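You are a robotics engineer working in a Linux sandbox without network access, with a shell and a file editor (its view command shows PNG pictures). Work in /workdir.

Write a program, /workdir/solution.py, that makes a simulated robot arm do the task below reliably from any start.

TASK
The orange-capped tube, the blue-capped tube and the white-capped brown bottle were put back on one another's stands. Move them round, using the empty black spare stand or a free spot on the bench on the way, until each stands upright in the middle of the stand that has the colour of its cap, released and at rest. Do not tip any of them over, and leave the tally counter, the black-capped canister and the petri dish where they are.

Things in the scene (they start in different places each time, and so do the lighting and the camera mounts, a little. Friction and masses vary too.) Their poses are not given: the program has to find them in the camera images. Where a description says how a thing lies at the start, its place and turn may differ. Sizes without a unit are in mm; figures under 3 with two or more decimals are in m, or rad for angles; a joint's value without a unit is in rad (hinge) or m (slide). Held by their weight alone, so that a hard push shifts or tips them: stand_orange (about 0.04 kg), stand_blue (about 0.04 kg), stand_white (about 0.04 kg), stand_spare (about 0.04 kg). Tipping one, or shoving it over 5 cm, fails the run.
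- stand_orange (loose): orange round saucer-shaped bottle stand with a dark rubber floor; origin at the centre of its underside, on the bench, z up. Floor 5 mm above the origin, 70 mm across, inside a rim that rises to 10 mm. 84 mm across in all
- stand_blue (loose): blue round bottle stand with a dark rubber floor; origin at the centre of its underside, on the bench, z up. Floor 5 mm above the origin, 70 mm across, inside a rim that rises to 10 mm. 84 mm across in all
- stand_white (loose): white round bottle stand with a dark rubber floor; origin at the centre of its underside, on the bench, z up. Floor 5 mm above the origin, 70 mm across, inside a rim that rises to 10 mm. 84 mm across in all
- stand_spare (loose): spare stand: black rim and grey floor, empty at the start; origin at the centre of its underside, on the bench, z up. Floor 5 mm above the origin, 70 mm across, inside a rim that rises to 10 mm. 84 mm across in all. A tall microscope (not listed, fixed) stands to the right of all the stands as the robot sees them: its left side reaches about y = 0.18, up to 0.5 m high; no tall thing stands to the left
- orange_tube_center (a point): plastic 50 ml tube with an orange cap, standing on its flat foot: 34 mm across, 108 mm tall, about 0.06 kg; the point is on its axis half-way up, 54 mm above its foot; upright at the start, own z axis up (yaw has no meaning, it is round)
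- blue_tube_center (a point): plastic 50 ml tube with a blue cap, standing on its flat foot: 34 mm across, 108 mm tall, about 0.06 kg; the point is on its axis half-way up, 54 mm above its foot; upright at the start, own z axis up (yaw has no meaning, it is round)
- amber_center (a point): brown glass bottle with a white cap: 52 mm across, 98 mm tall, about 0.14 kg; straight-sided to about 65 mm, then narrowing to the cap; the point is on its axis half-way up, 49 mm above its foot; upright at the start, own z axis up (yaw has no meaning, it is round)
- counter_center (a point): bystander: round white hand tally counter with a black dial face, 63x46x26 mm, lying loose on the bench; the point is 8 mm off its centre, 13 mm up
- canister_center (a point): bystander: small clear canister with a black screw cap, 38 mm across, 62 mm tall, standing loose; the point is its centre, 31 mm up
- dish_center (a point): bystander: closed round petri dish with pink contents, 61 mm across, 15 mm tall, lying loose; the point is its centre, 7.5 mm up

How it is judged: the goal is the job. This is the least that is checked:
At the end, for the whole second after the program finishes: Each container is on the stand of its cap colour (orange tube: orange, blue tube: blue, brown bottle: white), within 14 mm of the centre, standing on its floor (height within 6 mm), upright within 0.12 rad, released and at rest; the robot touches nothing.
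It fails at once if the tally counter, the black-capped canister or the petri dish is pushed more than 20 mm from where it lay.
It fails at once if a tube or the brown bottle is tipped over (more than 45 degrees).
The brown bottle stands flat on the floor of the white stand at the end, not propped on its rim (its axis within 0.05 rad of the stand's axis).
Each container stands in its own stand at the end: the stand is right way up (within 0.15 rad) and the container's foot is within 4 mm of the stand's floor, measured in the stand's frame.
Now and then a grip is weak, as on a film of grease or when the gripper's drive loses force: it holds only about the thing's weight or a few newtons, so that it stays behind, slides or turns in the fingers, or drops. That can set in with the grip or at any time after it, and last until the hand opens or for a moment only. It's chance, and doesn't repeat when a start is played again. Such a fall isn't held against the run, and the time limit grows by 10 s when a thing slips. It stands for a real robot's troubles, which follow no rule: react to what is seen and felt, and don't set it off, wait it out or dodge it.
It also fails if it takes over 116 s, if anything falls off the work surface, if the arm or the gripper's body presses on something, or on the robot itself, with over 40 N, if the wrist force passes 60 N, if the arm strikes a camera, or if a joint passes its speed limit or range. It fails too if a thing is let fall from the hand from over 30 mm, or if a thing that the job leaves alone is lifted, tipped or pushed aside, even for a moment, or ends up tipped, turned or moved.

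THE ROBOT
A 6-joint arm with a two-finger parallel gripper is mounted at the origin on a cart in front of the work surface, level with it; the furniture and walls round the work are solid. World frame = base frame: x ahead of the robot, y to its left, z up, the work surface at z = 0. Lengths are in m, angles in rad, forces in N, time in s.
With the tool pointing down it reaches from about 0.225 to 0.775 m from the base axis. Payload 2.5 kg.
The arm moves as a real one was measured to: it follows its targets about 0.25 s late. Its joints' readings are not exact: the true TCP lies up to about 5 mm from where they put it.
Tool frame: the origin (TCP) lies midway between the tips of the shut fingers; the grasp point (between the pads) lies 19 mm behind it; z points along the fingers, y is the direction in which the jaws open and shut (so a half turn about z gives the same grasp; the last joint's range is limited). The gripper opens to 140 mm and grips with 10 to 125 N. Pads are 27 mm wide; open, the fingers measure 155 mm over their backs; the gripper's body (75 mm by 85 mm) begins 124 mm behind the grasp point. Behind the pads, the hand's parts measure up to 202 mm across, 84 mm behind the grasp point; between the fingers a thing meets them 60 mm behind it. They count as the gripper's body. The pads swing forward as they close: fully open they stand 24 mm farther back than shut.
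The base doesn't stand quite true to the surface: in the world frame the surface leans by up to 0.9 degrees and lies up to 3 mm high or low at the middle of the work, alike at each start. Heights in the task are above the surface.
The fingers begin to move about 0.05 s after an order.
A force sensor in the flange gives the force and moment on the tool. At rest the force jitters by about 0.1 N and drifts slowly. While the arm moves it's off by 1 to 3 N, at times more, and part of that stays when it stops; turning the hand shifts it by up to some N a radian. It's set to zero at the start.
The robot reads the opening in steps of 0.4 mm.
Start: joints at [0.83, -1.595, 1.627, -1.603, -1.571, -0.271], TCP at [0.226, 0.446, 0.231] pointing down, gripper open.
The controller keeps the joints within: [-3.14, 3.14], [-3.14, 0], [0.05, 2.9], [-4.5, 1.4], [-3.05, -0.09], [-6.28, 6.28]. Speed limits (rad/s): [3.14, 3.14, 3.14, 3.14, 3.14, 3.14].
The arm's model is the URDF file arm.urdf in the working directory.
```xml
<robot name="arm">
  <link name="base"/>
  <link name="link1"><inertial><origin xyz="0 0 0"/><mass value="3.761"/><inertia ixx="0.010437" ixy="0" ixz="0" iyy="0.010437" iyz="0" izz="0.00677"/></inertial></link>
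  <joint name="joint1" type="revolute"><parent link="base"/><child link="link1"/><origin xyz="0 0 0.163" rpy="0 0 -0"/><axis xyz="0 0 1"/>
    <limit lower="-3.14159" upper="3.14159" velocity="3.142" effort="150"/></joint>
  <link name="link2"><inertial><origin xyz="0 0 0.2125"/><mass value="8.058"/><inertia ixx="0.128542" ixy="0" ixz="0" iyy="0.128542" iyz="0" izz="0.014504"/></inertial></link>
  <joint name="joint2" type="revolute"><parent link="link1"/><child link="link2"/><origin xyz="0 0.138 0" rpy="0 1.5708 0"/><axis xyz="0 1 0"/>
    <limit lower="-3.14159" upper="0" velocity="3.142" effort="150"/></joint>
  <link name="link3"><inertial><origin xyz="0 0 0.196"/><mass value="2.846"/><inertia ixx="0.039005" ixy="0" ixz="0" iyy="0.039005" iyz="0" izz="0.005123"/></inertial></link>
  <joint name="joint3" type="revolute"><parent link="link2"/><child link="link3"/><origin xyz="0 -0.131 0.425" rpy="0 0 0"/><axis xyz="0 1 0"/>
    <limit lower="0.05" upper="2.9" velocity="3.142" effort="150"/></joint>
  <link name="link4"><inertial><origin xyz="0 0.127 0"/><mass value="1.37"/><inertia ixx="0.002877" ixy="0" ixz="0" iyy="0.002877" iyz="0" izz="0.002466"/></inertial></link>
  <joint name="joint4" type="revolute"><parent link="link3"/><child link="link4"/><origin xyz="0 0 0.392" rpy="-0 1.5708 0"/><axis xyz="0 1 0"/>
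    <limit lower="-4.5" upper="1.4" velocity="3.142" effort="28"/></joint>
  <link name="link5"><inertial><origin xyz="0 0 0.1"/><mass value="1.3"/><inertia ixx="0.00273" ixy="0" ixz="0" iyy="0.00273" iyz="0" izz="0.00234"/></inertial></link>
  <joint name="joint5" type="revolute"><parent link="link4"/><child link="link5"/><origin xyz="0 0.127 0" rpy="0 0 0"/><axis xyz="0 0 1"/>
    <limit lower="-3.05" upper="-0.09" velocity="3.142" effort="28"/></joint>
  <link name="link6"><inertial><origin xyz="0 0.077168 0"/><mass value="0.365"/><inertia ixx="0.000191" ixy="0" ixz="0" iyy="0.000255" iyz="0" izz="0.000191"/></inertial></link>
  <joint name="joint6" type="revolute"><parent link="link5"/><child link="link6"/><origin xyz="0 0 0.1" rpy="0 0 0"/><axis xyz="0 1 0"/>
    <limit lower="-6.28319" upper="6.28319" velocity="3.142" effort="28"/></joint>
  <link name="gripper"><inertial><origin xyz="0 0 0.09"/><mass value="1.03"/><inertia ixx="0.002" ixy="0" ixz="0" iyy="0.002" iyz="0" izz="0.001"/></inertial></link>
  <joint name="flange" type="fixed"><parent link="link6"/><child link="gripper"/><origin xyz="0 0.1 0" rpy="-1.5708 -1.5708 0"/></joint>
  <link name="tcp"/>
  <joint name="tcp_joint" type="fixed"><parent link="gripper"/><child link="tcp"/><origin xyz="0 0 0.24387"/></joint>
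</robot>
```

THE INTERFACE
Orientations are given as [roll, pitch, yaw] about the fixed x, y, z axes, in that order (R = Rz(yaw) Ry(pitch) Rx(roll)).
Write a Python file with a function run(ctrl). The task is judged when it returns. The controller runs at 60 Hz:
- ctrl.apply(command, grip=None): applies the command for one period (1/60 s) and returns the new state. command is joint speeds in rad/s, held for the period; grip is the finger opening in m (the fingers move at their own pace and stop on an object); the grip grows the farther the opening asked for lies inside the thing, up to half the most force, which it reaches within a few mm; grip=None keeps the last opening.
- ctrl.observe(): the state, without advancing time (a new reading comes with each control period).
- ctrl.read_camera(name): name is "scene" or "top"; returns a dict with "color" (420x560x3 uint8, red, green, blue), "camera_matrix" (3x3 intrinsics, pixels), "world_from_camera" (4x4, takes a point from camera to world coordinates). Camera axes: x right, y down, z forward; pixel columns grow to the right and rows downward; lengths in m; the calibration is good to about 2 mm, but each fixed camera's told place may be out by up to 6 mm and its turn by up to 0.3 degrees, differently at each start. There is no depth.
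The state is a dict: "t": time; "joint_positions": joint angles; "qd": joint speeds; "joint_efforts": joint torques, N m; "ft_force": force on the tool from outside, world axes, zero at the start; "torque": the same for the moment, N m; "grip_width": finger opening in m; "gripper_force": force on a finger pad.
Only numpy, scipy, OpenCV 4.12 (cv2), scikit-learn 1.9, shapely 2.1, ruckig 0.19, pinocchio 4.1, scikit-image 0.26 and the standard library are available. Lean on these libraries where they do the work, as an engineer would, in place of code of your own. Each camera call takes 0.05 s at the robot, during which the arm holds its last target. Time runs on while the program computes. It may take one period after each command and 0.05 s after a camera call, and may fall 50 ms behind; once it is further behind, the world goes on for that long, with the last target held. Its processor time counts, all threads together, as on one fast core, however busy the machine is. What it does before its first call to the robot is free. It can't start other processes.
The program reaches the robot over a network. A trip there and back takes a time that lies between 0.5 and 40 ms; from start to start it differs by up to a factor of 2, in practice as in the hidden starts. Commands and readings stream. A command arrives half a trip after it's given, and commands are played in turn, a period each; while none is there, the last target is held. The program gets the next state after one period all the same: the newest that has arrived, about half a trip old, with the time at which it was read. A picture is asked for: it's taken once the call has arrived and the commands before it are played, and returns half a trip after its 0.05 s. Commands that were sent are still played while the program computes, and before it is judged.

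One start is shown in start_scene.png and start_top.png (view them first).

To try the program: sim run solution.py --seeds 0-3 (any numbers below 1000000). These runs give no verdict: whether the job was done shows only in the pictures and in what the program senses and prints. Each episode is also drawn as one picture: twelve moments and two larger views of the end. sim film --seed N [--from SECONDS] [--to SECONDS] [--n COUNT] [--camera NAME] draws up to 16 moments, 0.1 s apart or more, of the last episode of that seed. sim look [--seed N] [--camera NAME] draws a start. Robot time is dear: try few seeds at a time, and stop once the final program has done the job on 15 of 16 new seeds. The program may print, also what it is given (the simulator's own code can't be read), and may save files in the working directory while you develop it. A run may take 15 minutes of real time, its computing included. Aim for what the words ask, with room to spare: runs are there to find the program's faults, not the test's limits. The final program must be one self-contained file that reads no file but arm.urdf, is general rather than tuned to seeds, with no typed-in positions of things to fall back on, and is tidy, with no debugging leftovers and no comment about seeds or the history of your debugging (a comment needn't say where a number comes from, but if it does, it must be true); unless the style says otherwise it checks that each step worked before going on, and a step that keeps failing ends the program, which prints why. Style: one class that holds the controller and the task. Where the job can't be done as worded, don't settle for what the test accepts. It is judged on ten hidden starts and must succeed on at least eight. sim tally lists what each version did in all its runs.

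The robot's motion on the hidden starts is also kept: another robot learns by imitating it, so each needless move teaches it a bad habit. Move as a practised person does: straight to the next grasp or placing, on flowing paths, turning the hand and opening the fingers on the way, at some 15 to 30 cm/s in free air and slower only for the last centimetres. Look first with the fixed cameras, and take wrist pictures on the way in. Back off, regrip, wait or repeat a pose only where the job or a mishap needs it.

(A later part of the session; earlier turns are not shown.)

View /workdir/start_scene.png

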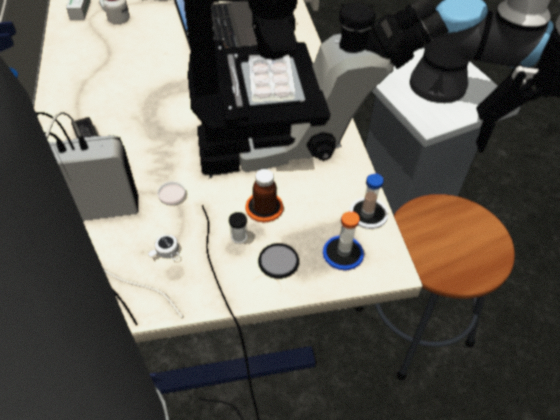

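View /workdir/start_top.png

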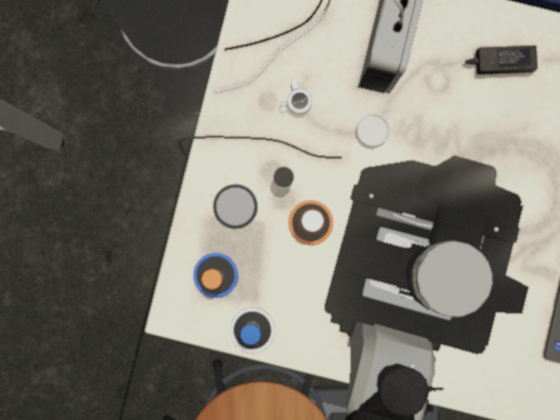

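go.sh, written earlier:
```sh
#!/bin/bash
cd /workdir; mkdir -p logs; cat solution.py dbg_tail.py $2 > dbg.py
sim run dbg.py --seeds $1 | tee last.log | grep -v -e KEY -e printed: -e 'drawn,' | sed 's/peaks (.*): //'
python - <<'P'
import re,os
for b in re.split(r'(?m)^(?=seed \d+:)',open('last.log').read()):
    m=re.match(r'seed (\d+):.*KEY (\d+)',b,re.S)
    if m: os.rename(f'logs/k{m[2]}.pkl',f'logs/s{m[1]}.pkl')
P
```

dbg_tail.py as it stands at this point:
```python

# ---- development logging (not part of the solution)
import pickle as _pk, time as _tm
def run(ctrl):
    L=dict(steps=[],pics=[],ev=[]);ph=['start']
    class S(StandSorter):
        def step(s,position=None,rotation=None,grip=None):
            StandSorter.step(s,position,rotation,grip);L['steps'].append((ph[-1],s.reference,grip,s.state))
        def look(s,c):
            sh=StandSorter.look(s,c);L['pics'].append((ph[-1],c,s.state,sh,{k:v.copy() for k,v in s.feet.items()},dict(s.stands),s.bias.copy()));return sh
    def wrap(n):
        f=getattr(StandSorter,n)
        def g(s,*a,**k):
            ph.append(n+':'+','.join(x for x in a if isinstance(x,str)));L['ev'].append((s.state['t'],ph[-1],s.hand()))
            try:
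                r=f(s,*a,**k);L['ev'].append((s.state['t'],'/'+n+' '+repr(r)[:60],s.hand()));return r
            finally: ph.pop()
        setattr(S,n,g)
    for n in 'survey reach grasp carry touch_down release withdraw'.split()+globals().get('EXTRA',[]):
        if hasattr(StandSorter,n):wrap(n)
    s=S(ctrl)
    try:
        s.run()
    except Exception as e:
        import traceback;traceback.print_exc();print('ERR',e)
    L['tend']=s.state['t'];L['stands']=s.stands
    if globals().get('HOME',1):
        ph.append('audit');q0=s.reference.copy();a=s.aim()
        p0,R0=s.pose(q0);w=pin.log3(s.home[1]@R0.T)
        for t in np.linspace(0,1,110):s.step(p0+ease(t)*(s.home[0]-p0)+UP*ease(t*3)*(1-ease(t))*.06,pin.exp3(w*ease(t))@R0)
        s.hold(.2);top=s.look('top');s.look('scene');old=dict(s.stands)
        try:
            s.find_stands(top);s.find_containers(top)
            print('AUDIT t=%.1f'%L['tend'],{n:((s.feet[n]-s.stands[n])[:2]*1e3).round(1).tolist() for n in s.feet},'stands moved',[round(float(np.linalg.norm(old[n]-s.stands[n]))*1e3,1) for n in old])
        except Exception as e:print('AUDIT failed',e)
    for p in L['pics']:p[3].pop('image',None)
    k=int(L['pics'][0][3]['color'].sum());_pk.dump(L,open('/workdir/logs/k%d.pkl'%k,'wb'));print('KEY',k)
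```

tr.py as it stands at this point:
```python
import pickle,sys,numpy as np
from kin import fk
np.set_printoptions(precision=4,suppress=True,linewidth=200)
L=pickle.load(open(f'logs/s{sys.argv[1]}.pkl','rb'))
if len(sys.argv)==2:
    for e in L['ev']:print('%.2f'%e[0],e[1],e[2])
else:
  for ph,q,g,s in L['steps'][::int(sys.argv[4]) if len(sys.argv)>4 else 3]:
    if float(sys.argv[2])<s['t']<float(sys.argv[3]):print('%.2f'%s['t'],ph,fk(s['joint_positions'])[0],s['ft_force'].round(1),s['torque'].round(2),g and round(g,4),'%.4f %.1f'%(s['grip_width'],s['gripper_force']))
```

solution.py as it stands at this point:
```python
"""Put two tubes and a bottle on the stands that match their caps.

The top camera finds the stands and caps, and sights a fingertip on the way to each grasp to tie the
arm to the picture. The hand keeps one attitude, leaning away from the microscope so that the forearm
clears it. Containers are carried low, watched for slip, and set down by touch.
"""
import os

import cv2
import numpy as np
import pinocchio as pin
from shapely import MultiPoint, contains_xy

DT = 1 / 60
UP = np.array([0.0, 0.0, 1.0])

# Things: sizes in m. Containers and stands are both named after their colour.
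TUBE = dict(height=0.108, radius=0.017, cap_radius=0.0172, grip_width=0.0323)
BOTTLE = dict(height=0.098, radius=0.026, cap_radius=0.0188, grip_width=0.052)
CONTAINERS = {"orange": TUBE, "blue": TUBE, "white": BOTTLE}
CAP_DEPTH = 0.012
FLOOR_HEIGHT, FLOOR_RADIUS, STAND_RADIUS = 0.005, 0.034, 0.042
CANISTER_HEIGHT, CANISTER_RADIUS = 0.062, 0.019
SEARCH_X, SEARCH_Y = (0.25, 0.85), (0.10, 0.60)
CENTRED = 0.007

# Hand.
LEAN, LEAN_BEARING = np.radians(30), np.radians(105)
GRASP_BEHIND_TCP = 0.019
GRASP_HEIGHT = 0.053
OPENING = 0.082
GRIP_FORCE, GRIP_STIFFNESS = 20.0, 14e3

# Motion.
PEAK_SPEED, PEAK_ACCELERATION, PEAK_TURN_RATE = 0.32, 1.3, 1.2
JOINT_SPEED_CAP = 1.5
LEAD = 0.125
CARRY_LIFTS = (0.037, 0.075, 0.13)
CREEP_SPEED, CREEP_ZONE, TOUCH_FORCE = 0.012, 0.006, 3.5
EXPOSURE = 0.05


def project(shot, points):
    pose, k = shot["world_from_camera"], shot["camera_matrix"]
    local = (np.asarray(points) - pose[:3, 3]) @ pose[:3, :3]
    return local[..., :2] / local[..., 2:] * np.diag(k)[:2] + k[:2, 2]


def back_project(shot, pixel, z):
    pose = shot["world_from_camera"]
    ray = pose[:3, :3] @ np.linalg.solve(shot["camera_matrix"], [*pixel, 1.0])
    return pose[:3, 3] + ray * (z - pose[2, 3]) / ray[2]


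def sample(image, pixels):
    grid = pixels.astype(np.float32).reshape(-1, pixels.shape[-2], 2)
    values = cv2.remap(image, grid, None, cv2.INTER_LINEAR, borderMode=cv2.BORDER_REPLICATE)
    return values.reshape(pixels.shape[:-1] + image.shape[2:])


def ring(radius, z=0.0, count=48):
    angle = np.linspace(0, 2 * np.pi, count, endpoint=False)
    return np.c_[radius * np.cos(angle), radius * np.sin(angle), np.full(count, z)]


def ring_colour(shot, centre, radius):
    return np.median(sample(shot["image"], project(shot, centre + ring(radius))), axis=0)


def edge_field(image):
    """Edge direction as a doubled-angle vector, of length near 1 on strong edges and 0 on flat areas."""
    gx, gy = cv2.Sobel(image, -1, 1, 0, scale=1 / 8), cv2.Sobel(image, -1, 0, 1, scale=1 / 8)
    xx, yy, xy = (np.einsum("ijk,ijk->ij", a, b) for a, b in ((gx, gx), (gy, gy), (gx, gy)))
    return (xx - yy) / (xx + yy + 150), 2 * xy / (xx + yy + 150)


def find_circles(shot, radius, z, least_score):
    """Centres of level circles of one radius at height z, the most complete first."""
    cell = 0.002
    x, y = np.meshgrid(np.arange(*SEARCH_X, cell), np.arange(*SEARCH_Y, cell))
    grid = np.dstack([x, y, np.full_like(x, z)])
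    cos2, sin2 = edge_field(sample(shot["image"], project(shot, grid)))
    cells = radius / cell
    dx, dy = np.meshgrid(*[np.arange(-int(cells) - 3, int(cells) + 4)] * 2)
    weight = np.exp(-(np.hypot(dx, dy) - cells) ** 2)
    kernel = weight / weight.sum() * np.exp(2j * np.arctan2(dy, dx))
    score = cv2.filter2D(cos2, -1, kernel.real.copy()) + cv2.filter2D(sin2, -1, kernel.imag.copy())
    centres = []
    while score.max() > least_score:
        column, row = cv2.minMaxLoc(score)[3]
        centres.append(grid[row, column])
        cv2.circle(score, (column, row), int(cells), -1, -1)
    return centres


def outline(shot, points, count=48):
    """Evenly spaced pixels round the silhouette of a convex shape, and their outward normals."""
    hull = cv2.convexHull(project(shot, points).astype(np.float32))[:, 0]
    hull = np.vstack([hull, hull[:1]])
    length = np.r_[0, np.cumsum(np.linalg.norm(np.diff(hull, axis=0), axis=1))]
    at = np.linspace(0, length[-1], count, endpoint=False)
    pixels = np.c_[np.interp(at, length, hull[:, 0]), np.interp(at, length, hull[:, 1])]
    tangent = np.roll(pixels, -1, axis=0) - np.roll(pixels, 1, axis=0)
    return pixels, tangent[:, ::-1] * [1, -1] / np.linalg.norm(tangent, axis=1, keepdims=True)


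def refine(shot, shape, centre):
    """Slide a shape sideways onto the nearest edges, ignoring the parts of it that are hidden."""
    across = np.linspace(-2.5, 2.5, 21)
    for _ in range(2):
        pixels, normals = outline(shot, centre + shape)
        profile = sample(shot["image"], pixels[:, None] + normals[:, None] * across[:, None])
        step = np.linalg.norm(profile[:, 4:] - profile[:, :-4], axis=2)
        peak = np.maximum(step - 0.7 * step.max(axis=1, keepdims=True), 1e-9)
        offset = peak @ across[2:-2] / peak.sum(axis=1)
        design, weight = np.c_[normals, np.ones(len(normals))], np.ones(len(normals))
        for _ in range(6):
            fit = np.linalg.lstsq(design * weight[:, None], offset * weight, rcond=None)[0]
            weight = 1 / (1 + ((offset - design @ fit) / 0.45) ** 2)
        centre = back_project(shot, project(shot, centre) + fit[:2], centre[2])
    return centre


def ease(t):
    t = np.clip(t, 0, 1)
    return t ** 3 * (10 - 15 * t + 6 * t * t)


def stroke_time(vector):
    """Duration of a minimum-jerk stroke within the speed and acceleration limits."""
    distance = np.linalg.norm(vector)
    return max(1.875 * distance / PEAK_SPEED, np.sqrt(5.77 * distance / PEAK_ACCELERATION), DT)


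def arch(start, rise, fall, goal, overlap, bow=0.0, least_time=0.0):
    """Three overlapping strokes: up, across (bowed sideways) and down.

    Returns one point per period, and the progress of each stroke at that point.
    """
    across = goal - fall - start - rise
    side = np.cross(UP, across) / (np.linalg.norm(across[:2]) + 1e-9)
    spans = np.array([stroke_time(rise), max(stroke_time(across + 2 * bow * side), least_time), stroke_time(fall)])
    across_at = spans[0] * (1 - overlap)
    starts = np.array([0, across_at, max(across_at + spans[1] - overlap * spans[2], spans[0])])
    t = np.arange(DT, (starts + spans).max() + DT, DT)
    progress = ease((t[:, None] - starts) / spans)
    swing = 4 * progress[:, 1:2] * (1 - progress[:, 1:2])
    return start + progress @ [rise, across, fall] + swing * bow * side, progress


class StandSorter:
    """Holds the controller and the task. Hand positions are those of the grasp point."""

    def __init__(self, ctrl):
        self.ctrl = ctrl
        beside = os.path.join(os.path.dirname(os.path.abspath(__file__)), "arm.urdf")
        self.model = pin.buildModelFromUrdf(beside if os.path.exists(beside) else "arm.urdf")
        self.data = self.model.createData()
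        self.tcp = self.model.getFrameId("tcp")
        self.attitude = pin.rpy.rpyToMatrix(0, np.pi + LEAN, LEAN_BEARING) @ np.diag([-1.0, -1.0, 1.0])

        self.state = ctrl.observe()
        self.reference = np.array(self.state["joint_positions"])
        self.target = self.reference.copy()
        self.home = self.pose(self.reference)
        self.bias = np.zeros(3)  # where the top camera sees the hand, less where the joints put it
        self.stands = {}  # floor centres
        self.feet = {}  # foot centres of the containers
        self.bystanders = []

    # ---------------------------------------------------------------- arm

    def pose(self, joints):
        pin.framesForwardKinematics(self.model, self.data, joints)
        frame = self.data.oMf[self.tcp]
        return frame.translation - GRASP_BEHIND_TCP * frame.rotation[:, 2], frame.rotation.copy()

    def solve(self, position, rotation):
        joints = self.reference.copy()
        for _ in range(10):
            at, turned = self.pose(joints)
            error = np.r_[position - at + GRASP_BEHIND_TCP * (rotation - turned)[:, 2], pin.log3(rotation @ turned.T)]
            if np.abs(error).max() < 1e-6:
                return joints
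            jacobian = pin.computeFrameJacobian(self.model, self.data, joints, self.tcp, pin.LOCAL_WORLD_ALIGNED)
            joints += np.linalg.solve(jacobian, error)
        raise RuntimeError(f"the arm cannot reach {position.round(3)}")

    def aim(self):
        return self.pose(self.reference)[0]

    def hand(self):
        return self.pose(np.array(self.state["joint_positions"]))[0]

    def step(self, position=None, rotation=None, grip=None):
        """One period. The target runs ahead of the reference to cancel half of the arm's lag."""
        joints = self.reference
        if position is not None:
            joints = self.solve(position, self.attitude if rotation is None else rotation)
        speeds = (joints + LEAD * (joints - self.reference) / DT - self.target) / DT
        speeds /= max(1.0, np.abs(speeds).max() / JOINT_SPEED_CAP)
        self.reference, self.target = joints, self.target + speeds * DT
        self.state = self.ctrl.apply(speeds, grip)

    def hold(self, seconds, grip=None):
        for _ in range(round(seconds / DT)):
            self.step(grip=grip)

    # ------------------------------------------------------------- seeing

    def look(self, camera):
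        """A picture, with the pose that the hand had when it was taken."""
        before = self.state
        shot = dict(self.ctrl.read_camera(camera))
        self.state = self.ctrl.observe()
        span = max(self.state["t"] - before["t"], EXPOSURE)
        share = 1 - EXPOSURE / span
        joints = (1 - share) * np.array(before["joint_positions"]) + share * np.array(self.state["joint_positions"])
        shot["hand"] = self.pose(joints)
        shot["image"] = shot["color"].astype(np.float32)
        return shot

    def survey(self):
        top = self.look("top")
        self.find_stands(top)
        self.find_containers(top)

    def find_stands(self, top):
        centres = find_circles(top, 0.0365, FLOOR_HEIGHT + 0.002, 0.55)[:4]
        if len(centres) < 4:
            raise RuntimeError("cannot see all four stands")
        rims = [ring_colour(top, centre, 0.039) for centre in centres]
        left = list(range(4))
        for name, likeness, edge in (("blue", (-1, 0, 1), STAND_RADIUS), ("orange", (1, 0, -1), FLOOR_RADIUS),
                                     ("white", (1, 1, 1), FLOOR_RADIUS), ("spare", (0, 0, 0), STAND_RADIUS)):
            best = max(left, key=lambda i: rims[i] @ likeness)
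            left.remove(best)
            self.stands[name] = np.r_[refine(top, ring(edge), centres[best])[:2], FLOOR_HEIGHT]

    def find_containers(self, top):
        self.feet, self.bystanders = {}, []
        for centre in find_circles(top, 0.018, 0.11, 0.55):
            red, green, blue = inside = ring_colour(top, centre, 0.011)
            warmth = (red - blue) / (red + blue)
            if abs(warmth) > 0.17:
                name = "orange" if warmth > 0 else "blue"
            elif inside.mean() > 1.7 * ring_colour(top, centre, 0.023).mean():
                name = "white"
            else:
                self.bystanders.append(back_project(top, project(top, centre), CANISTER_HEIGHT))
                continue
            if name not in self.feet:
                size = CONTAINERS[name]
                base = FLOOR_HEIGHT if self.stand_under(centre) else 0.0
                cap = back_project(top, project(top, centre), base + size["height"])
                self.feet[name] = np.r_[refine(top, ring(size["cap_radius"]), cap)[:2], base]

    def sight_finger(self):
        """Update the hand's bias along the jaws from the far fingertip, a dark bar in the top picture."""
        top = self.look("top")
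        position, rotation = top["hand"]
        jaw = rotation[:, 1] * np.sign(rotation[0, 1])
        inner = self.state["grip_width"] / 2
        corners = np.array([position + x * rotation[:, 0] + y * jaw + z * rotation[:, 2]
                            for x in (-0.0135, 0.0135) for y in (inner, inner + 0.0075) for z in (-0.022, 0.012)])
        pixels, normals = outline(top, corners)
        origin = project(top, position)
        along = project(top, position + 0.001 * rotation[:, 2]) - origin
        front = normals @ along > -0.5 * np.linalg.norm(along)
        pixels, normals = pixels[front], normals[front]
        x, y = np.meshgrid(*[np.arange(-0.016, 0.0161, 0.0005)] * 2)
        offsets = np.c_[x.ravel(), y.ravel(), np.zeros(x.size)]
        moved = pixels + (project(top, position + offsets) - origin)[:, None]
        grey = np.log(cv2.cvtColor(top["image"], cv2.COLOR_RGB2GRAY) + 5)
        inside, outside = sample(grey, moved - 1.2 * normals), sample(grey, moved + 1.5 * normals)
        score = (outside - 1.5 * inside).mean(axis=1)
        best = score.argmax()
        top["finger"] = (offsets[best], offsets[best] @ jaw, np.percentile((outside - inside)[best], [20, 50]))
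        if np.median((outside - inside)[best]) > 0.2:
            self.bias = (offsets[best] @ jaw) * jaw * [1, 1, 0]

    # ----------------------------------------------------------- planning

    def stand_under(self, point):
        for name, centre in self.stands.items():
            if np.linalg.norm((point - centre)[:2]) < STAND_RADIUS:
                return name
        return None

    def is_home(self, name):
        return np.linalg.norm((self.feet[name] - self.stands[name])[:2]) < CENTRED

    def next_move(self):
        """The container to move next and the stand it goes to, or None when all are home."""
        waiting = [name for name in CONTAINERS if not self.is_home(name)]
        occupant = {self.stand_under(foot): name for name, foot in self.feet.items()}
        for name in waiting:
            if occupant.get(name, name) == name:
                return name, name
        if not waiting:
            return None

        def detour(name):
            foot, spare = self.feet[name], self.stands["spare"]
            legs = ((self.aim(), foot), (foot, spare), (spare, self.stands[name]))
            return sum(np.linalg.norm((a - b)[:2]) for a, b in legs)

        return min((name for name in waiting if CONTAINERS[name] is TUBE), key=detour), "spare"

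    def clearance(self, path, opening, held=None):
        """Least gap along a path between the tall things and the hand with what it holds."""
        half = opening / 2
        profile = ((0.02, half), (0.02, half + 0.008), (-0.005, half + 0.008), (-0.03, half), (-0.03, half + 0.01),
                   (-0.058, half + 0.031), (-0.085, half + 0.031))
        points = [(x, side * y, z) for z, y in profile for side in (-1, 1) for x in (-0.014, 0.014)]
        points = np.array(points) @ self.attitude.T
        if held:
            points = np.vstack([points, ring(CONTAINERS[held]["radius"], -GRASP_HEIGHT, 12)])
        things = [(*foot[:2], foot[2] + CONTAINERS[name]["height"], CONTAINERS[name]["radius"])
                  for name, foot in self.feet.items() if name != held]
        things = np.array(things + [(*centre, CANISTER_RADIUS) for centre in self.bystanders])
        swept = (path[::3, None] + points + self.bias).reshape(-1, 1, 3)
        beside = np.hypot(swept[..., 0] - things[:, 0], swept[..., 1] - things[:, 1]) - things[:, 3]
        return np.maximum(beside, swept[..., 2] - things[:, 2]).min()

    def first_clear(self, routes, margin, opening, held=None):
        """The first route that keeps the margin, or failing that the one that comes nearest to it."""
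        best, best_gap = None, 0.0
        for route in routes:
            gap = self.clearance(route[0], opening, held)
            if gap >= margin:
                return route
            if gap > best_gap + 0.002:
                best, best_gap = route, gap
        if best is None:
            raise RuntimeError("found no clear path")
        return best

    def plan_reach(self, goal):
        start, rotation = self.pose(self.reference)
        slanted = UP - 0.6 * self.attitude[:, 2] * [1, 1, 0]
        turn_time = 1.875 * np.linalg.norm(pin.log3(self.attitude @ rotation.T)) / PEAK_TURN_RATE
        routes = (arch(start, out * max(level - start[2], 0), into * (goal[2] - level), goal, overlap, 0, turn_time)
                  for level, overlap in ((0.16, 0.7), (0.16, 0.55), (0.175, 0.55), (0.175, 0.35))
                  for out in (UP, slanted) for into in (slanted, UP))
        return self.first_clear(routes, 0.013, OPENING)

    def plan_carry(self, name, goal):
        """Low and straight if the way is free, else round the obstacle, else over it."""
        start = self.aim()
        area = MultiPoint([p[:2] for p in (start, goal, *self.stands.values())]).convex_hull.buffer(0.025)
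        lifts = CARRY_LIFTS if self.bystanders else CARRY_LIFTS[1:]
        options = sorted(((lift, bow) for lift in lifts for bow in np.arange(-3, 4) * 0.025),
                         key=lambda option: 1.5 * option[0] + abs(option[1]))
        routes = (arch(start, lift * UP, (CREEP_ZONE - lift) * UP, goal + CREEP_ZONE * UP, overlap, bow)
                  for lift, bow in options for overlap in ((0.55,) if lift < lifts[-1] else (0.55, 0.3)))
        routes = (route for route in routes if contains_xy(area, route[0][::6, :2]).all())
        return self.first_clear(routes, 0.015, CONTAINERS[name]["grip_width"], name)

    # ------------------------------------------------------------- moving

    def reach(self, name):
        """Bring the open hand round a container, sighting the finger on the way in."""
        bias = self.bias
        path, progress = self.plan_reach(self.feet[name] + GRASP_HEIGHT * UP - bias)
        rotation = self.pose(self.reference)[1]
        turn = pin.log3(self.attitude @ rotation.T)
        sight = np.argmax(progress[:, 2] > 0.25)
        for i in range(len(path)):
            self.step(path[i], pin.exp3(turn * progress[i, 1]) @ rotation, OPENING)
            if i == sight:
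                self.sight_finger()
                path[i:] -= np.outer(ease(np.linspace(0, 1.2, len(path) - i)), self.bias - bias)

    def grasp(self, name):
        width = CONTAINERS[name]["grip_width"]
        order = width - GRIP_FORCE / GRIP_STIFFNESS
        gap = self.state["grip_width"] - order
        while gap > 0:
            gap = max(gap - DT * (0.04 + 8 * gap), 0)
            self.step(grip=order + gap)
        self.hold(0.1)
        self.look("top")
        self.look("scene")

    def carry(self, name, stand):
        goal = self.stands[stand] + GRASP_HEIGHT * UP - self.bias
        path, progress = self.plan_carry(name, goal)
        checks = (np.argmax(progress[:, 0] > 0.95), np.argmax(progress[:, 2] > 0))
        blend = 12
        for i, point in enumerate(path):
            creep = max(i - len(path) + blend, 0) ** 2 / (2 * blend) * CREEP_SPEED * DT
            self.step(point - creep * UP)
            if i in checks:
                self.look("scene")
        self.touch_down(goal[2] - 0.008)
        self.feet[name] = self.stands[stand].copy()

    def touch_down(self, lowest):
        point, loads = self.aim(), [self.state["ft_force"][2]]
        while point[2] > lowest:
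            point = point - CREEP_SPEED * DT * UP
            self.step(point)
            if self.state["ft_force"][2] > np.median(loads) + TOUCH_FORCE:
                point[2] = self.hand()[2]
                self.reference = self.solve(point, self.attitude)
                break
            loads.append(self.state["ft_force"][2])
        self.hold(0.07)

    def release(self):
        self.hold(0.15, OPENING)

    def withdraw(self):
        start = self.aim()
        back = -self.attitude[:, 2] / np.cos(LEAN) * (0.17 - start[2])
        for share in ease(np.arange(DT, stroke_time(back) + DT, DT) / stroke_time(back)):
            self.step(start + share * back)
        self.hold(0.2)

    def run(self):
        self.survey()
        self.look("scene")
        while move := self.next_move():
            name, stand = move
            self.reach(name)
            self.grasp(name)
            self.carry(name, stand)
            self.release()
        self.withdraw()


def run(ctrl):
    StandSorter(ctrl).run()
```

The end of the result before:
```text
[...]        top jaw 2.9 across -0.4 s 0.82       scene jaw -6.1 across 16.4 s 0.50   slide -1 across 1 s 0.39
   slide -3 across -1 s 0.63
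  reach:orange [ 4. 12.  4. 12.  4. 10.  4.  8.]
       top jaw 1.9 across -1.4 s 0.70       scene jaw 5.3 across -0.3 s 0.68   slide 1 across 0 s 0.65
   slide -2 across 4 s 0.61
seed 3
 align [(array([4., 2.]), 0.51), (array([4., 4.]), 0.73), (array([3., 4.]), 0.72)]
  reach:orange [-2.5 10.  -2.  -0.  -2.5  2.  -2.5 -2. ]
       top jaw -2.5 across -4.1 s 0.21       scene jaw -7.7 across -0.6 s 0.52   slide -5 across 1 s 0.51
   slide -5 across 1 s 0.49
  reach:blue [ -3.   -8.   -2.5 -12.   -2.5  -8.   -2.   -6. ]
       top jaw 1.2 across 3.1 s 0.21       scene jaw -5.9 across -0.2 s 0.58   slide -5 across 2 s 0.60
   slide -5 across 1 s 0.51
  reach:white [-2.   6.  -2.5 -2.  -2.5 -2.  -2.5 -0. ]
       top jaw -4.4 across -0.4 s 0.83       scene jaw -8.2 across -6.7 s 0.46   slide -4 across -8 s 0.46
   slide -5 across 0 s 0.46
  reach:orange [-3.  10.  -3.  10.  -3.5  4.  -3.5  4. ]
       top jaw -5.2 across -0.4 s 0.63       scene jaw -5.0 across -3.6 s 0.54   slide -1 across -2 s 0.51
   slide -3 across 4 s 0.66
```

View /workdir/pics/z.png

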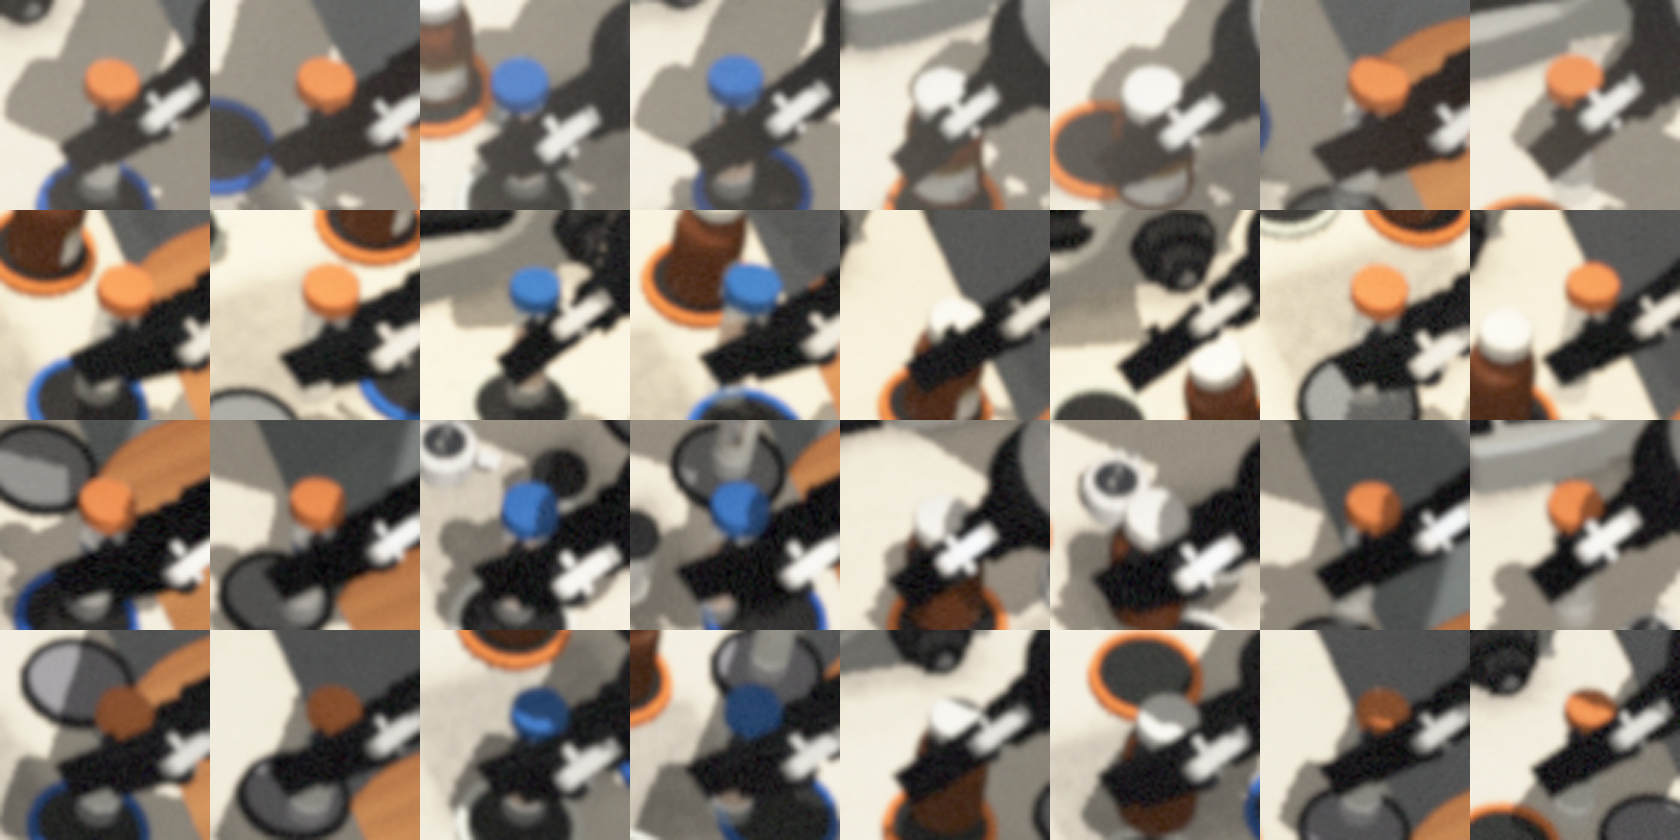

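```bash
cd /workdir; python - <<'E'
s=open('solution.py').read()
def rep(a,b):
    global s
    assert s.count(a)==1,a
    s=s.replace(a,b)
def between(a,b,new):
    global s
    i=s.index(a);j=s.index(b,i);s=s[:i]+new+s[j:]
between('# Things: sizes','def project','''# Things, in m and kg. Containers and stands are both named after their colour.
TUBE = dict(height=0.108, radius=0.017, cap_radius=0.0172, grip_width=0.032, mass=0.06)
BOTTLE = dict(height=0.098, radius=0.026, cap_radius=0.0188, grip_width=0.0518, mass=0.14)
CONTAINERS = {"orange": TUBE, "blue": TUBE, "white": BOTTLE}
CAP_DEPTH = 0.012
FLOOR_HEIGHT, FLOOR_RADIUS, STAND_RADIUS = 0.005, 0.034, 0.042
CANISTER_HEIGHT, CANISTER_RADIUS = 0.062, 0.019
SEARCH_X, SEARCH_Y = (0.25, 0.85), (0.10, 0.60)
CENTRED = 0.008  # farthest from the middle of its stand that a container may be left

# Hand.
LEAN, LEAN_BEARING = np.radians(30), np.radians(105)
GRASP_BEHIND_TCP = 0.019
GRASP_HEIGHT = 0.053  # above the container's foot
LOAD_LEVER = 0.225 * np.sin(LEAN)  # level distance from the force sensor to the grasp point
OPENING = 0.082
GRIP_FORCE, GRIP_STIFFNESS = 20.0, 14e3  # N, and N per m ordered inside the container
SLIP_FORCE = 1.5  # the containers taper, so sliding changes the pad force
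TOUCH_FORCE, BUMP_FORCE = 0.8, 15.0

# Motion.
PEAK_SPEED, PEAK_ACCELERATION, PEAK_TURN_RATE = 0.31, 1.3, 1.2
JOINT_SPEED_CAP = 1.5
LEAD = 0.125
CARRY_LIFTS = (0.037, 0.075, 0.13)
CREEP_SPEED, CREEP_ZONE, SEARCH_SPEED = 0.012, 0.005, 0.02
SLIDE_ALLOWANCE = 0.03
EXPOSURE = 0.05
MOST_MISHAPS, LAST_START = 6, 100.0


''')
rep('''def ease(t):''','''def offset_grid(axis, reach, step, other_reach, other_step):
    """Level offsets along an axis and across it."""
    along, across = np.meshgrid(np.arange(-reach, reach + step / 2, step),
                                np.arange(-other_reach, other_reach + other_step / 2, other_step))
    return np.outer(along, axis) + np.outer(across, np.cross(UP, axis))


def match_cap(shot, name, foot, reach):
    """The level offset of a container's cap from its place above foot, and how well it fits (0 to 1)."""
    size = CONTAINERS[name]
    top = foot + size["height"] * UP
    pixels, normals = outline(shot, top + np.vstack([ring(size["cap_radius"], z) for z in (0, -CAP_DEPTH)]), 32)
    offsets = offset_grid([1, 0, 0], reach, 0.001, reach, 0.001)
    moved = pixels + (project(shot, top + offsets) - project(shot, top))[:, None]
    outside, inside, deep = (sample(shot["image"], moved + out * normals) for out in (1.2, -1.2, -3))
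    warmth = (deep[..., 0] - deep[..., 2]) / (deep[..., 0] + deep[..., 2] + 10)
    if name == "white":
        likeness = np.clip(deep.sum(axis=2) / 100 - 2.4, 0, 1) * np.clip(2.5 - 10 * np.abs(warmth), 0, 1)
    else:
        likeness = np.clip((10 if name == "orange" else -10) * warmth - 1, 0, 1)
    contrast = np.linalg.norm(inside - outside, axis=2)
    score = (likeness * contrast / (contrast + 40)).mean(axis=1)
    return offsets[score.argmax()], score.max()


def match_finger(shot, opening):
    """How far along the jaws the far fingertip is seen from where the joints put it, or None."""
    position, rotation = shot["hand"]
    jaw = rotation[:, 1]
    bar = [(x, opening / 2 + y, z) for x in (-0.0135, 0.0135) for y in (0.002, 0.008) for z in (0, 0.012)]
    pixels, normals = outline(shot, position + bar @ rotation.T)
    origin = project(shot, position)
    ahead = project(shot, position + 0.01 * rotation[:, 2]) - origin
    free = normals @ ahead > -0.5 * np.linalg.norm(ahead)
    pixels, normals = pixels[free], normals[free]
    offsets = offset_grid(jaw, 0.018, 0.0005, 0.012, 0.002)
    moved = pixels + (project(shot, position + offsets) - origin)[:, None]
    grey = np.log(cv2.cvtColor(shot["image"], cv2.COLOR_RGB2GRAY) + 5)
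    inside, outside = sample(grey, moved - normals), sample(grey, moved + 1.5 * normals)
    best = (outside - 1.5 * inside).mean(axis=1).argmax()
    return offsets[best] @ jaw if np.median((outside - inside)[best]) > 0.2 else None


def ease(t):''')
rep('''def arch(''','''def stroke(start, goal):
    count = int(np.ceil(stroke_time(goal - start) / DT))
    return start + np.outer(ease(np.arange(1, count + 1) / count), goal - start)


def arch(''')
rep('''    """Holds the controller and the task. Hand positions are those of the grasp point."""
''','''    """Holds the controller and the task.

    Hand positions are those of the grasp point. Each step of a transfer returns None when it worked,
    and otherwise says what went wrong. A RuntimeError ends the program.
    """
''')
between("        self.home = ","    # ---------------------------------------------------------------- arm",'''        self.lookout = self.aim()  # the start, from where the arm hides nothing
        self.bias = np.zeros(3)  # where the top camera sees the hand, less where the joints put it
        self.scene_shift = np.zeros(3)  # brings the scene camera into line with the top camera
        self.stands = {}  # floor centres
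        self.feet = {}  # foot centres of the containers
        self.bystanders = []
        self.unconfirmed = None  # a container set down and not yet seen standing
        self.order = OPENING  # finger opening asked for
        self.steady_force = 0.0  # pad force of a grip that is not slipping
        self.empty_torque = 0.0

''')
rep("def step(self, position=None, rotation=None, grip=None):","def step(self, position=None, rotation=None):")
rep("self.ctrl.apply(speeds, grip)","self.ctrl.apply(speeds, self.order)")
between("    def hold(self","    # ------------------------------------------------------------- seeing",'''    def hold(self, seconds):
        for _ in range(round(seconds / DT)):
            self.step()

    def follow(self, path):
        for point in path:
            self.step(point)

    def torque(self):
        return self.state["torque"] @ self.attitude[:, 1]

    def load(self):
        """Weight on the fingers, from the wrist torque, which drifts far less than the wrist force."""
        return (self.torque() - self.empty_torque) / LOAD_LEVER

    def slipping(self):
        return abs(self.state["gripper_force"] - self.steady_force) > SLIP_FORCE

    def empty_handed(self):
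        return self.state["gripper_force"] < 1.0 and self.state["grip_width"] < self.order + 0.001

''')
rep('''        shot["image"] = shot["color"].astype(np.float32)
''','''        shot["image"] = shot["color"].astype(np.float32)
        shot["world_from_camera"] = np.array(shot["world_from_camera"])
        if camera == "scene":
            shot["world_from_camera"][:3, 3] += self.scene_shift
''')
rep('''        top = self.look("top")
        self.find_stands(top)
        self.find_containers(top)
''','''        top, scene = self.look("top"), self.look("scene")
        self.find_stands(top)
        self.find_containers(top)
        self.unconfirmed = None
        offsets, scores = zip(*(match_cap(scene, name, self.feet[name], 0.022) for name in ("orange", "blue")))
        self.scene_shift -= np.average(offsets, axis=0, weights=np.array(scores) ** 4 + 1e-9)
''')
rep('''            red, green, blue = inside = ring_colour(top, centre, 0.011)
            warmth = (red - blue) / (red + blue)
            if abs(warmth) > 0.17:
''','''            inside = ring_colour(top, centre, 0.011)
            warmth = inside[0] - inside[2]
            if abs(warmth) > 45:
''')
between("\n    def sight_finger","    # ----------------------------------------------------------- planning",'''        for name in CONTAINERS:
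            if name not in self.feet:
                raise RuntimeError(f"the {name}-capped container is not seen standing anywhere")

    def sight(self, name):
        """One top picture on the way in: the finger gives the hand's bias, the cap the place to grasp."""
        top = self.look("top")
        along = match_finger(top, self.state["grip_width"])
        if along is not None:
            self.bias = along * self.attitude[:, 1]
        offset, score = match_cap(top, name, self.feet[name], 0.008)
        if score > 0.65:
            self.feet[name] = self.feet[name] + offset

    def confirm(self):
        """Check that the container last set down stands where it was put."""
        name, self.unconfirmed = self.unconfirmed, None
        for camera in ("scene", "top"):
            offset, score = match_cap(self.look(camera), name, self.feet[name], 0.014)
            if score > 0.45 and np.linalg.norm(offset) < CENTRED:
                return None
        return f"the {name}-capped container was not seen in the middle of its stand"

''')
between('''        waiting = [name for name in CONTAINERS''',"    def clearance",'''        waiting = [name for name in CONTAINERS if not self.is_home(name)]
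        occupant = {self.stand_under(foot): name for name, foot in self.feet.items()}
        for name in sorted(waiting, key=lambda name: self.stand_under(self.feet[name]) is not None):
            if occupant.get(name, name) == name:
                return name, name
        if not waiting:
            return None

        def detour(name):
            foot, spare = self.feet[name], self.stands["spare"]
            legs = ((self.aim(), foot), (foot, spare), (spare, self.stands[name]))
            return sum(np.linalg.norm((a - b)[:2]) for a, b in legs)

        return min((name for name in waiting if CONTAINERS[name] is TUBE), key=detour), "spare"

''')
rep('''    def clearance(self, path, opening, held=None):
        """Least gap along a path between the tall things and the hand with what it holds."""
        half = opening / 2
''','''    def grasp_pose(self, foot):
        return foot + GRASP_HEIGHT * UP - self.bias

    def clearance(self, path, held, slide):
        """Least gap along a path between the tall things and the hand with what it holds."""
        half = (CONTAINERS[held]["grip_width"] if held else OPENING) / 2
''')
rep('''        if held:
            points = np.vstack([points, ring(CONTAINERS[held]["radius"], -GRASP_HEIGHT, 12)])
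''','''        if held:
            points = np.vstack([points, ring(CONTAINERS[held]["radius"], -GRASP_HEIGHT - slide, 12)])
''')
rep("def first_clear(self, routes, margin, opening, held=None):","def first_clear(self, routes, margin, held=None, slide=0.0):")
rep("self.clearance(route[0], opening, held)","self.clearance(route[0], held, slide)")
rep("self.first_clear(routes, 0.013, OPENING)","self.first_clear(routes, 0.013)")
between("    def plan_carry","def run(ctrl)",'''    def plan_carry(self, name, goal, slide=0.0):
        """Low and straight if the way is free, else round the obstacle, else over it.

        The path ends just above goal. Both allow for a container that hangs lower by slide.
        """
        start = self.aim()
        end = goal + (slide + CREEP_ZONE) * UP
        area = MultiPoint([p[:2] for p in (start, goal, *self.stands.values())]).convex_hull.buffer(0.025)
        lifts = CARRY_LIFTS if self.bystanders else CARRY_LIFTS[1:]
        options = sorted(((lift, bow) for lift in lifts for bow in np.arange(-3, 4) * 0.025),
                         key=lambda option: 1.5 * option[0] + abs(option[1]))
        routes = (arch(start, max(goal[2] + slide + lift - start[2], 0) * UP, (CREEP_ZONE - lift) * UP, end, overlap, bow)
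                  for lift, bow in options for overlap in ((0.55,) if lift < lifts[-1] else (0.55, 0.3)))
        routes = (route for route in routes if contains_xy(area, route[0][::6, :2]).all())
        return self.first_clear(routes, 0.015, name, slide)[0]

    # ------------------------------------------------ steps of a transfer

    def reach(self, name):
        """Bring the open hand round a container, taking pictures on the way."""
        goal = self.grasp_pose(self.feet[name])
        if np.linalg.norm((goal - self.aim())[:2]) < CENTRED:
            self.follow(stroke(self.aim(), goal))
            return None
        path, progress = self.plan_reach(goal)
        rotation, force = self.pose(self.reference)[1], self.state["ft_force"]
        turn = pin.log3(self.attitude @ rotation.T)
        risen, nearing = np.argmax(progress[:, 0] > 0.9), np.argmax(progress[:, 2] > 0.25)
        for i in range(len(path)):
            self.step(path[i], pin.exp3(turn * progress[i, 1]) @ rotation)
            if np.linalg.norm(self.state["ft_force"] - force) > BUMP_FORCE:
                return "the hand met something on its way"
            force = force + 0.02 * (self.state["ft_force"] - force)
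            if i == risen and self.unconfirmed and (trouble := self.confirm()):
                return trouble
            if i == nearing:
                self.sight(name)
                path[i:] += np.outer(ease(np.linspace(0, 1.2, len(path) - i)), self.grasp_pose(self.feet[name]) - goal)
        return None

    def grasp(self, name):
        """Close gently to a moderate force, weighing the empty hand meanwhile."""
        width = CONTAINERS[name]["grip_width"]
        closed = width - GRIP_FORCE / GRIP_STIFFNESS
        torques = []
        while self.order > closed:
            self.order = max(self.order - DT * (0.04 + 8 * (self.order - closed)), closed)
            self.step()
            if self.state["grip_width"] > width + 0.005:
                torques.append(self.torque())
        self.empty_torque = np.median(torques[-5:])
        self.settle_grip()
        for _ in range(3):
            shortfall = GRIP_FORCE - self.state["gripper_force"]
            if shortfall < 0.4 * GRIP_FORCE:
                break
            self.order -= shortfall / GRIP_STIFFNESS
            self.settle_grip()
        if self.steady_force > 0.5 * GRIP_FORCE and abs(self.state["grip_width"] - width) < 0.005:
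            return None
        fault = "weak" if abs(self.state["grip_width"] - width) < 0.003 else "amiss"
        self.lost_track = fault == "amiss"
        self.release()
        return f"the grip on the {name}-capped container was {fault}"

    def settle_grip(self):
        """Wait until the pad force has stopped changing."""
        forces = []
        while len(forces) < 7 or (np.ptp(forces[-3:]) > 0.4 and len(forces) < 20):
            self.step()
            forces.append(self.state["gripper_force"])
        self.steady_force = forces[-1]

    def carry(self, name, stand):
        """Take the held container to a stand and set it down."""
        origin, goal = self.aim(), self.grasp_pose(self.stands[stand])
        path = self.plan_carry(name, goal)
        blend = np.arange(1, 13)
        path[-12:, 2] -= blend ** 2 / 24 * CREEP_SPEED * DT
        if not self.convey(path):
            return self.rescue(name, origin, stand)
        height = self.touch_down(goal[2] - 0.012, CREEP_SPEED) - goal[2]
        self.put_down(name, self.stands[stand])
        if abs(height) > 0.004:
            self.lost_track = True
            return f"the {name}-capped container came to rest {1000 * height:+.0f} mm from the stand's floor"
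        return None

    def convey(self, path):
        """Follow a path for as long as the grip holds."""
        for point in path:
            self.step(point)
            if self.slipping():
                return False
        return True

    def touch_down(self, lowest, speed):
        """Lower the container until something bears its weight. Returns the height reached."""
        point = self.aim()
        while point[2] > lowest and not self.empty_handed():
            point = point - speed * DT * UP
            self.step(point)
            if self.load() < -TOUCH_FORCE:
                point[2] = self.hand()[2]
                self.reference = self.solve(point, self.attitude)
                break
        self.hold(0.05)
        return point[2]

    def release(self):
        self.order = OPENING
        self.hold(0.15)
        for _ in range(60):
            if self.state["gripper_force"] < 1.0:
                return
            self.step()
        raise RuntimeError("the fingers do not open")

    def put_down(self, name, foot):
        self.release()
        self.feet[name], self.unconfirmed = foot.copy(), name

    def still_hanging(self, name):
        """Stop and squeeze. True if the fingers then bear the container's weight."""
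        self.order -= 0.0015
        loads = []
        for i in range(27):
            self.step()
            if i > 5 and self.empty_handed():
                return False
            loads.append(self.load())
        self.steady_force = self.state["gripper_force"]
        return np.mean(loads[-6:]) > 0.5 * 9.81 * CONTAINERS[name]["mass"]

    def rescue(self, name, origin, stand):
        """After a slip: set the container down at the nearer end of its trip, if it is still held."""
        ends = ((self.feet[name], origin), (self.stands[stand], self.grasp_pose(self.stands[stand])))
        for _ in range(3):
            hanging = self.still_hanging(name)
            foot, spot = min(ends, key=lambda end: np.linalg.norm((end[1] - self.aim())[:2]))
            away = np.linalg.norm((spot - self.aim())[:2])
            if not hanging:
                self.lost_track = away > 0.004
                break
            if away < 0.004 or self.convey(self.plan_carry(name, spot, SLIDE_ALLOWANCE)):
                self.hold(0.1)
                self.lost_track = away > 0.004
                self.touch_down(spot[2] - 0.008, SEARCH_SPEED)
                break
        else:
            self.lost_track = True
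            self.touch_down(spot[2] - 0.008, SEARCH_SPEED)
        self.put_down(name, foot)
        return f"the {name}-capped container slipped"

    # ------------------------------------------------------------ the job

    def withdraw(self):
        """Draw the fingers back above the caps and check the last container."""
        start = self.aim()
        self.follow(stroke(start, start - self.attitude[:, 2] / np.cos(LEAN) * max(0.17 - start[2], 0.0)))
        self.hold(0.1)
        return self.confirm() if self.unconfirmed else None

    def look_again(self):
        start = self.aim()
        self.hold(0.2)
        self.follow(arch(start, max(0.19 - start[2], 0.0) * UP, 0 * UP, self.lookout, 0.4)[0])
        self.hold(0.2)
        self.survey()

    def sort(self):
        self.survey()
        mishaps = 0
        while (move := self.next_move()) or self.unconfirmed:
            self.lost_track = True
            if move:
                name, stand = move
                trouble = self.reach(name) or self.grasp(name) or self.carry(name, stand)
            else:
                trouble = self.withdraw()
            if trouble:
                mishaps += 1
                if mishaps > MOST_MISHAPS or self.state["t"] > LAST_START:
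                    raise RuntimeError(f"too many mishaps; the last: {trouble}")
                print(f"{self.state['t']:.1f} s: {trouble}")
                if self.lost_track:
                    self.look_again()

    def run(self):
        try:
            self.sort()
            print("Done: each container stands on its own stand.")
        except RuntimeError as error:
            self.hold(0.2)
            print(f"Stopped: {error}.")


''')
rep("        self.order = OPENING  # finger","        self.lost_track = False  # whether a mishap may have moved things\n        self.order = OPENING  # finger")
open('solution.py','w').write(s)
t=open('dbg_tail.py').read()
t=t.replace("def step(s,position=None,rotation=None,grip=None):","def step(s,position=None,rotation=None):").replace("StandSorter.step(s,position,rotation,grip);L['steps'].append((ph[-1],s.reference,grip,s.state))","globals().get('FAULT',lambda *a:0)(s,ph);StandSorter.step(s,position,rotation);L['steps'].append((ph[-1],s.reference,s.order,dict(s.state,load=s.load())))")
t=t.replace("release withdraw'","release withdraw confirm rescue still_hanging look_again'")
t=t.replace("    s=S(ctrl)\n","""    s=S(ctrl)
    _mc=match_cap;_mf=match_finger
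    def mc(sh,n,f,r):
        o=_mc(sh,n,f,r);L['ev'].append((s.state['t'],'  cap %s %s z%.1f %.2f'%(ph[-1],n,sh['world_from_camera'][2,3],o[1]),o[0]*1e3));return o
    def mf(sh,w):
        o=_mf(sh,w);L['ev'].append((s.state['t'],'  finger',o));return o
    globals().update(match_cap=mc,match_finger=mf)
""")
open('dbg_tail.py','w').write(t)
E
sed -i "s/s\['torque'\].round(2)/'%.2f'%s['load']/" tr.py
./go.sh 4-11; for s in 4 5 6 7 8 9 10 11; do echo == $s; python tr.py $s | grep -e ' cap' -e finger -e /touch; done
```

```text
seed 4: stopped at 22.73 s: the program stopped with an error, or used up its computing time (22.73 s, 0.1 s of it while the program computed)
  {'wrist_N': 11.93, 'joint_speed': 0.36}
    Traceback (most recent call last):
      File "/workdir/dbg.py", line 669, in run
        p0,R0=s.pose(q0);w=pin.log3(s.home[1]@R0.T)
                                    ^^^^^^
    AttributeError: 'S' object has no attribute 'home'
    13.4 s: the white-capped container was not seen in the middle of its stand
    Done: each container stands on its own stand.
seed 5: stopped at 21.25 s: the program stopped with an error, or used up its computing time (21.25 s, 0.1 s of it while the program computed)
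  {'wrist_N': 9.94, 'joint_speed': 0.36}
    Traceback (most recent call last):
      File "/workdir/dbg.py", line 669, in run
        p0,R0=s.pose(q0);w=pin.log3(s.home[1]@R0.T)
                                    ^^^^^^
    AttributeError: 'S' object has no attribute 'home'
    9.1 s: the blue-capped container was not seen in the middle of its stand
    Done: each container stands on its own stand.
seed 6: stopped at 25.06 s: the program stopped with an error, or used up its computing time (25.06 s, 0.11 s of it while the program computed)
  {'wrist_N': 22.14, 'joint_speed': 0.36}
    Traceback (most recent call last):
      File "/workdir/dbg.py", line 669, in run
        p0,R0=s.pose(q0);w=pin.log3(s.home[1]@R0.T)
                                    ^^^^^^
    AttributeError: 'S' object has no attribute 'home'
    13.3 s: the white-capped container slipped
    16.0 s: the white-capped container was not seen in the middle of its stand
    22.0 s: the orange-capped container slipped
    Done: each container stands on its own stand.
seed 7: stopped at 24.73 s: the program stopped with an error, or used up its computing time (24.73 s, 0.15 s of it while the program computed)
  {'wrist_N': 13.53, 'joint_speed': 0.33}
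    Traceback (most recent call last):
      File "/workdir/dbg.py", line 669, in run
        p0,R0=s.pose(q0);w=pin.log3(s.home[1]@R0.T)
                                    ^^^^^^
    AttributeError: 'S' object has no attribute 'home'
    4.9 s: the blue-capped container was not seen in the middle of its stand
    16.5 s: the orange-capped container was not seen in the middle of its stand
    Done: each container stands on its own stand.
seed 8: stopped at 23.80 s: the program stopped with an error, or used up its computing time (23.8 s, 0.11 s of it while the program computed)
  {'wrist_N': 13.58, 'joint_speed': 0.33}
    Traceback (most recent call last):
      File "/workdir/dbg.py", line 669, in run
        p0,R0=s.pose(q0);w=pin.log3(s.home[1]@R0.T)
                                    ^^^^^^
    AttributeError: 'S' object has no attribute 'home'
    5.3 s: the orange-capped container was not seen in the middle of its stand
    16.3 s: the white-capped container was not seen in the middle of its stand
    Done: each container stands on its own stand.
seed 9: stopped at 19.98 s: the program stopped with an error, or used up its computing time (19.98 s, 0.06 s of it while the program computed)
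  {'wrist_N': 14.98, 'joint_speed': 0.36}
    Traceback (most recent call last):
      File "/workdir/dbg.py", line 669, in run
        p0,R0=s.pose(q0);w=pin.log3(s.home[1]@R0.T)
                                    ^^^^^^
    AttributeError: 'S' object has no attribute 'home'
    4.1 s: the blue-capped container slipped
    Done: each container stands on its own stand.
seed 10: stopped at 27.52 s: the program stopped with an error, or used up its computing time (27.52 s, 0.1 s of it while the program computed)
  {'wrist_N': 13.86, 'joint_speed': 0.37}
    Traceback (most recent call last):
      File "/workdir/dbg.py", line 669, in run
        p0,R0=s.pose(q0);w=pin.log3(s.home[1]@R0.T)
                                    ^^^^^^
    AttributeError: 'S' object has no attribute 'home'
    4.8 s: the orange-capped container was not seen in the middle of its stand
    12.4 s: the blue-capped container was not seen in the middle of its stand
    23.9 s: the orange-capped container slipped
    Done: each container stands on its own stand.
seed 11: stopped at 21.33 s: the program stopped with an error, or used up its computing time (21.33 s)
  {'wrist_N': 13.3, 'joint_speed': 0.37}
    Traceback (most recent call last):
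      File "/workdir/dbg.py", line 669, in run
        p0,R0=s.pose(q0);w=pin.log3(s.home[1]@R0.T)
                                    ^^^^^^
    AttributeError: 'S' object has no attribute 'home'
    5.0 s: the orange-capped container was not seen in the middle of its stand
    Done: each container stands on its own stand.
8 run
== 4
== 5
== 6
== 7
== 8
== 9
== 10
== 11
Traceback (most recent call last):
  File "/workdir/tr.py", line 4, in <module>
    L=pickle.load(open(f'logs/s{sys.argv[1]}.pkl','rb'))
                  ~~~~^^^^^^^^^^^^^^^^^^^^^^^^^^^^^^^^^
FileNotFoundError: [Errno 2] No such file or directory: 'logs/s4.pkl'
Traceback (most recent call last):
  File "/workdir/tr.py", line 4, in <module>
    L=pickle.load(open(f'logs/s{sys.argv[1]}.pkl','rb'))
                  ~~~~^^^^^^^^^^^^^^^^^^^^^^^^^^^^^^^^^
FileNotFoundError: [Errno 2] No such file or directory: 'logs/s5.pkl'
Traceback (most recent call last):
  File "/workdir/tr.py", line 4, in <module>
    L=pickle.load(open(f'logs/s{sys.argv[1]}.pkl','rb'))
                  ~~~~^^^^^^^^^^^^^^^^^^^^^^^^^^^^^^^^^
FileNotFoundError: [Errno 2] No such file or directory: 'logs/s6.pkl'
Traceback (most recent call last):
  File "/workdir/tr.py", line 4, in <module>
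    L=pickle.load(open(f'logs/s{sys.argv[1]}.pkl','rb'))
                  ~~~~^^^^^^^^^^^^^^^^^^^^^^^^^^^^^^^^^
FileNotFoundError: [Errno 2] No such file or directory: 'logs/s7.pkl'
Traceback (most recent call last):
  File "/workdir/tr.py", line 4, in <module>
    L=pickle.load(open(f'logs/s{sys.argv[1]}.pkl','rb'))
                  ~~~~^^^^^^^^^^^^^^^^^^^^^^^^^^^^^^^^^
FileNotFoundError: [Errno 2] No such file or directory: 'logs/s8.pkl'
Traceback (most recent call last):
  File "/workdir/tr.py", line 4, in <module>
    L=pickle.load(open(f'logs/s{sys.argv[1]}.pkl','rb'))
                  ~~~~^^^^^^^^^^^^^^^^^^^^^^^^^^^^^^^^^
FileNotFoundError: [Errno 2] No such file or directory: 'logs/s9.pkl'
Traceback (most recent call last):
  File "/workdir/tr.py", line 4, in <module>
    L=pickle.load(open(f'logs/s{sys.argv[1]}.pkl','rb'))
                  ~~~~^^^^^^^^^^^^^^^^^^^^^^^^^^^^^^^^^
FileNotFoundError: [Errno 2] No such file or directory: 'logs/s10.pkl'
Traceback (most recent call last):
  File "/workdir/tr.py", line 4, in <module>
    L=pickle.load(open(f'logs/s{sys.argv[1]}.pkl','rb'))
                  ~~~~^^^^^^^^^^^^^^^^^^^^^^^^^^^^^^^^^
FileNotFoundError: [Errno 2] No such file or directory: 'logs/s11.pkl'
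```

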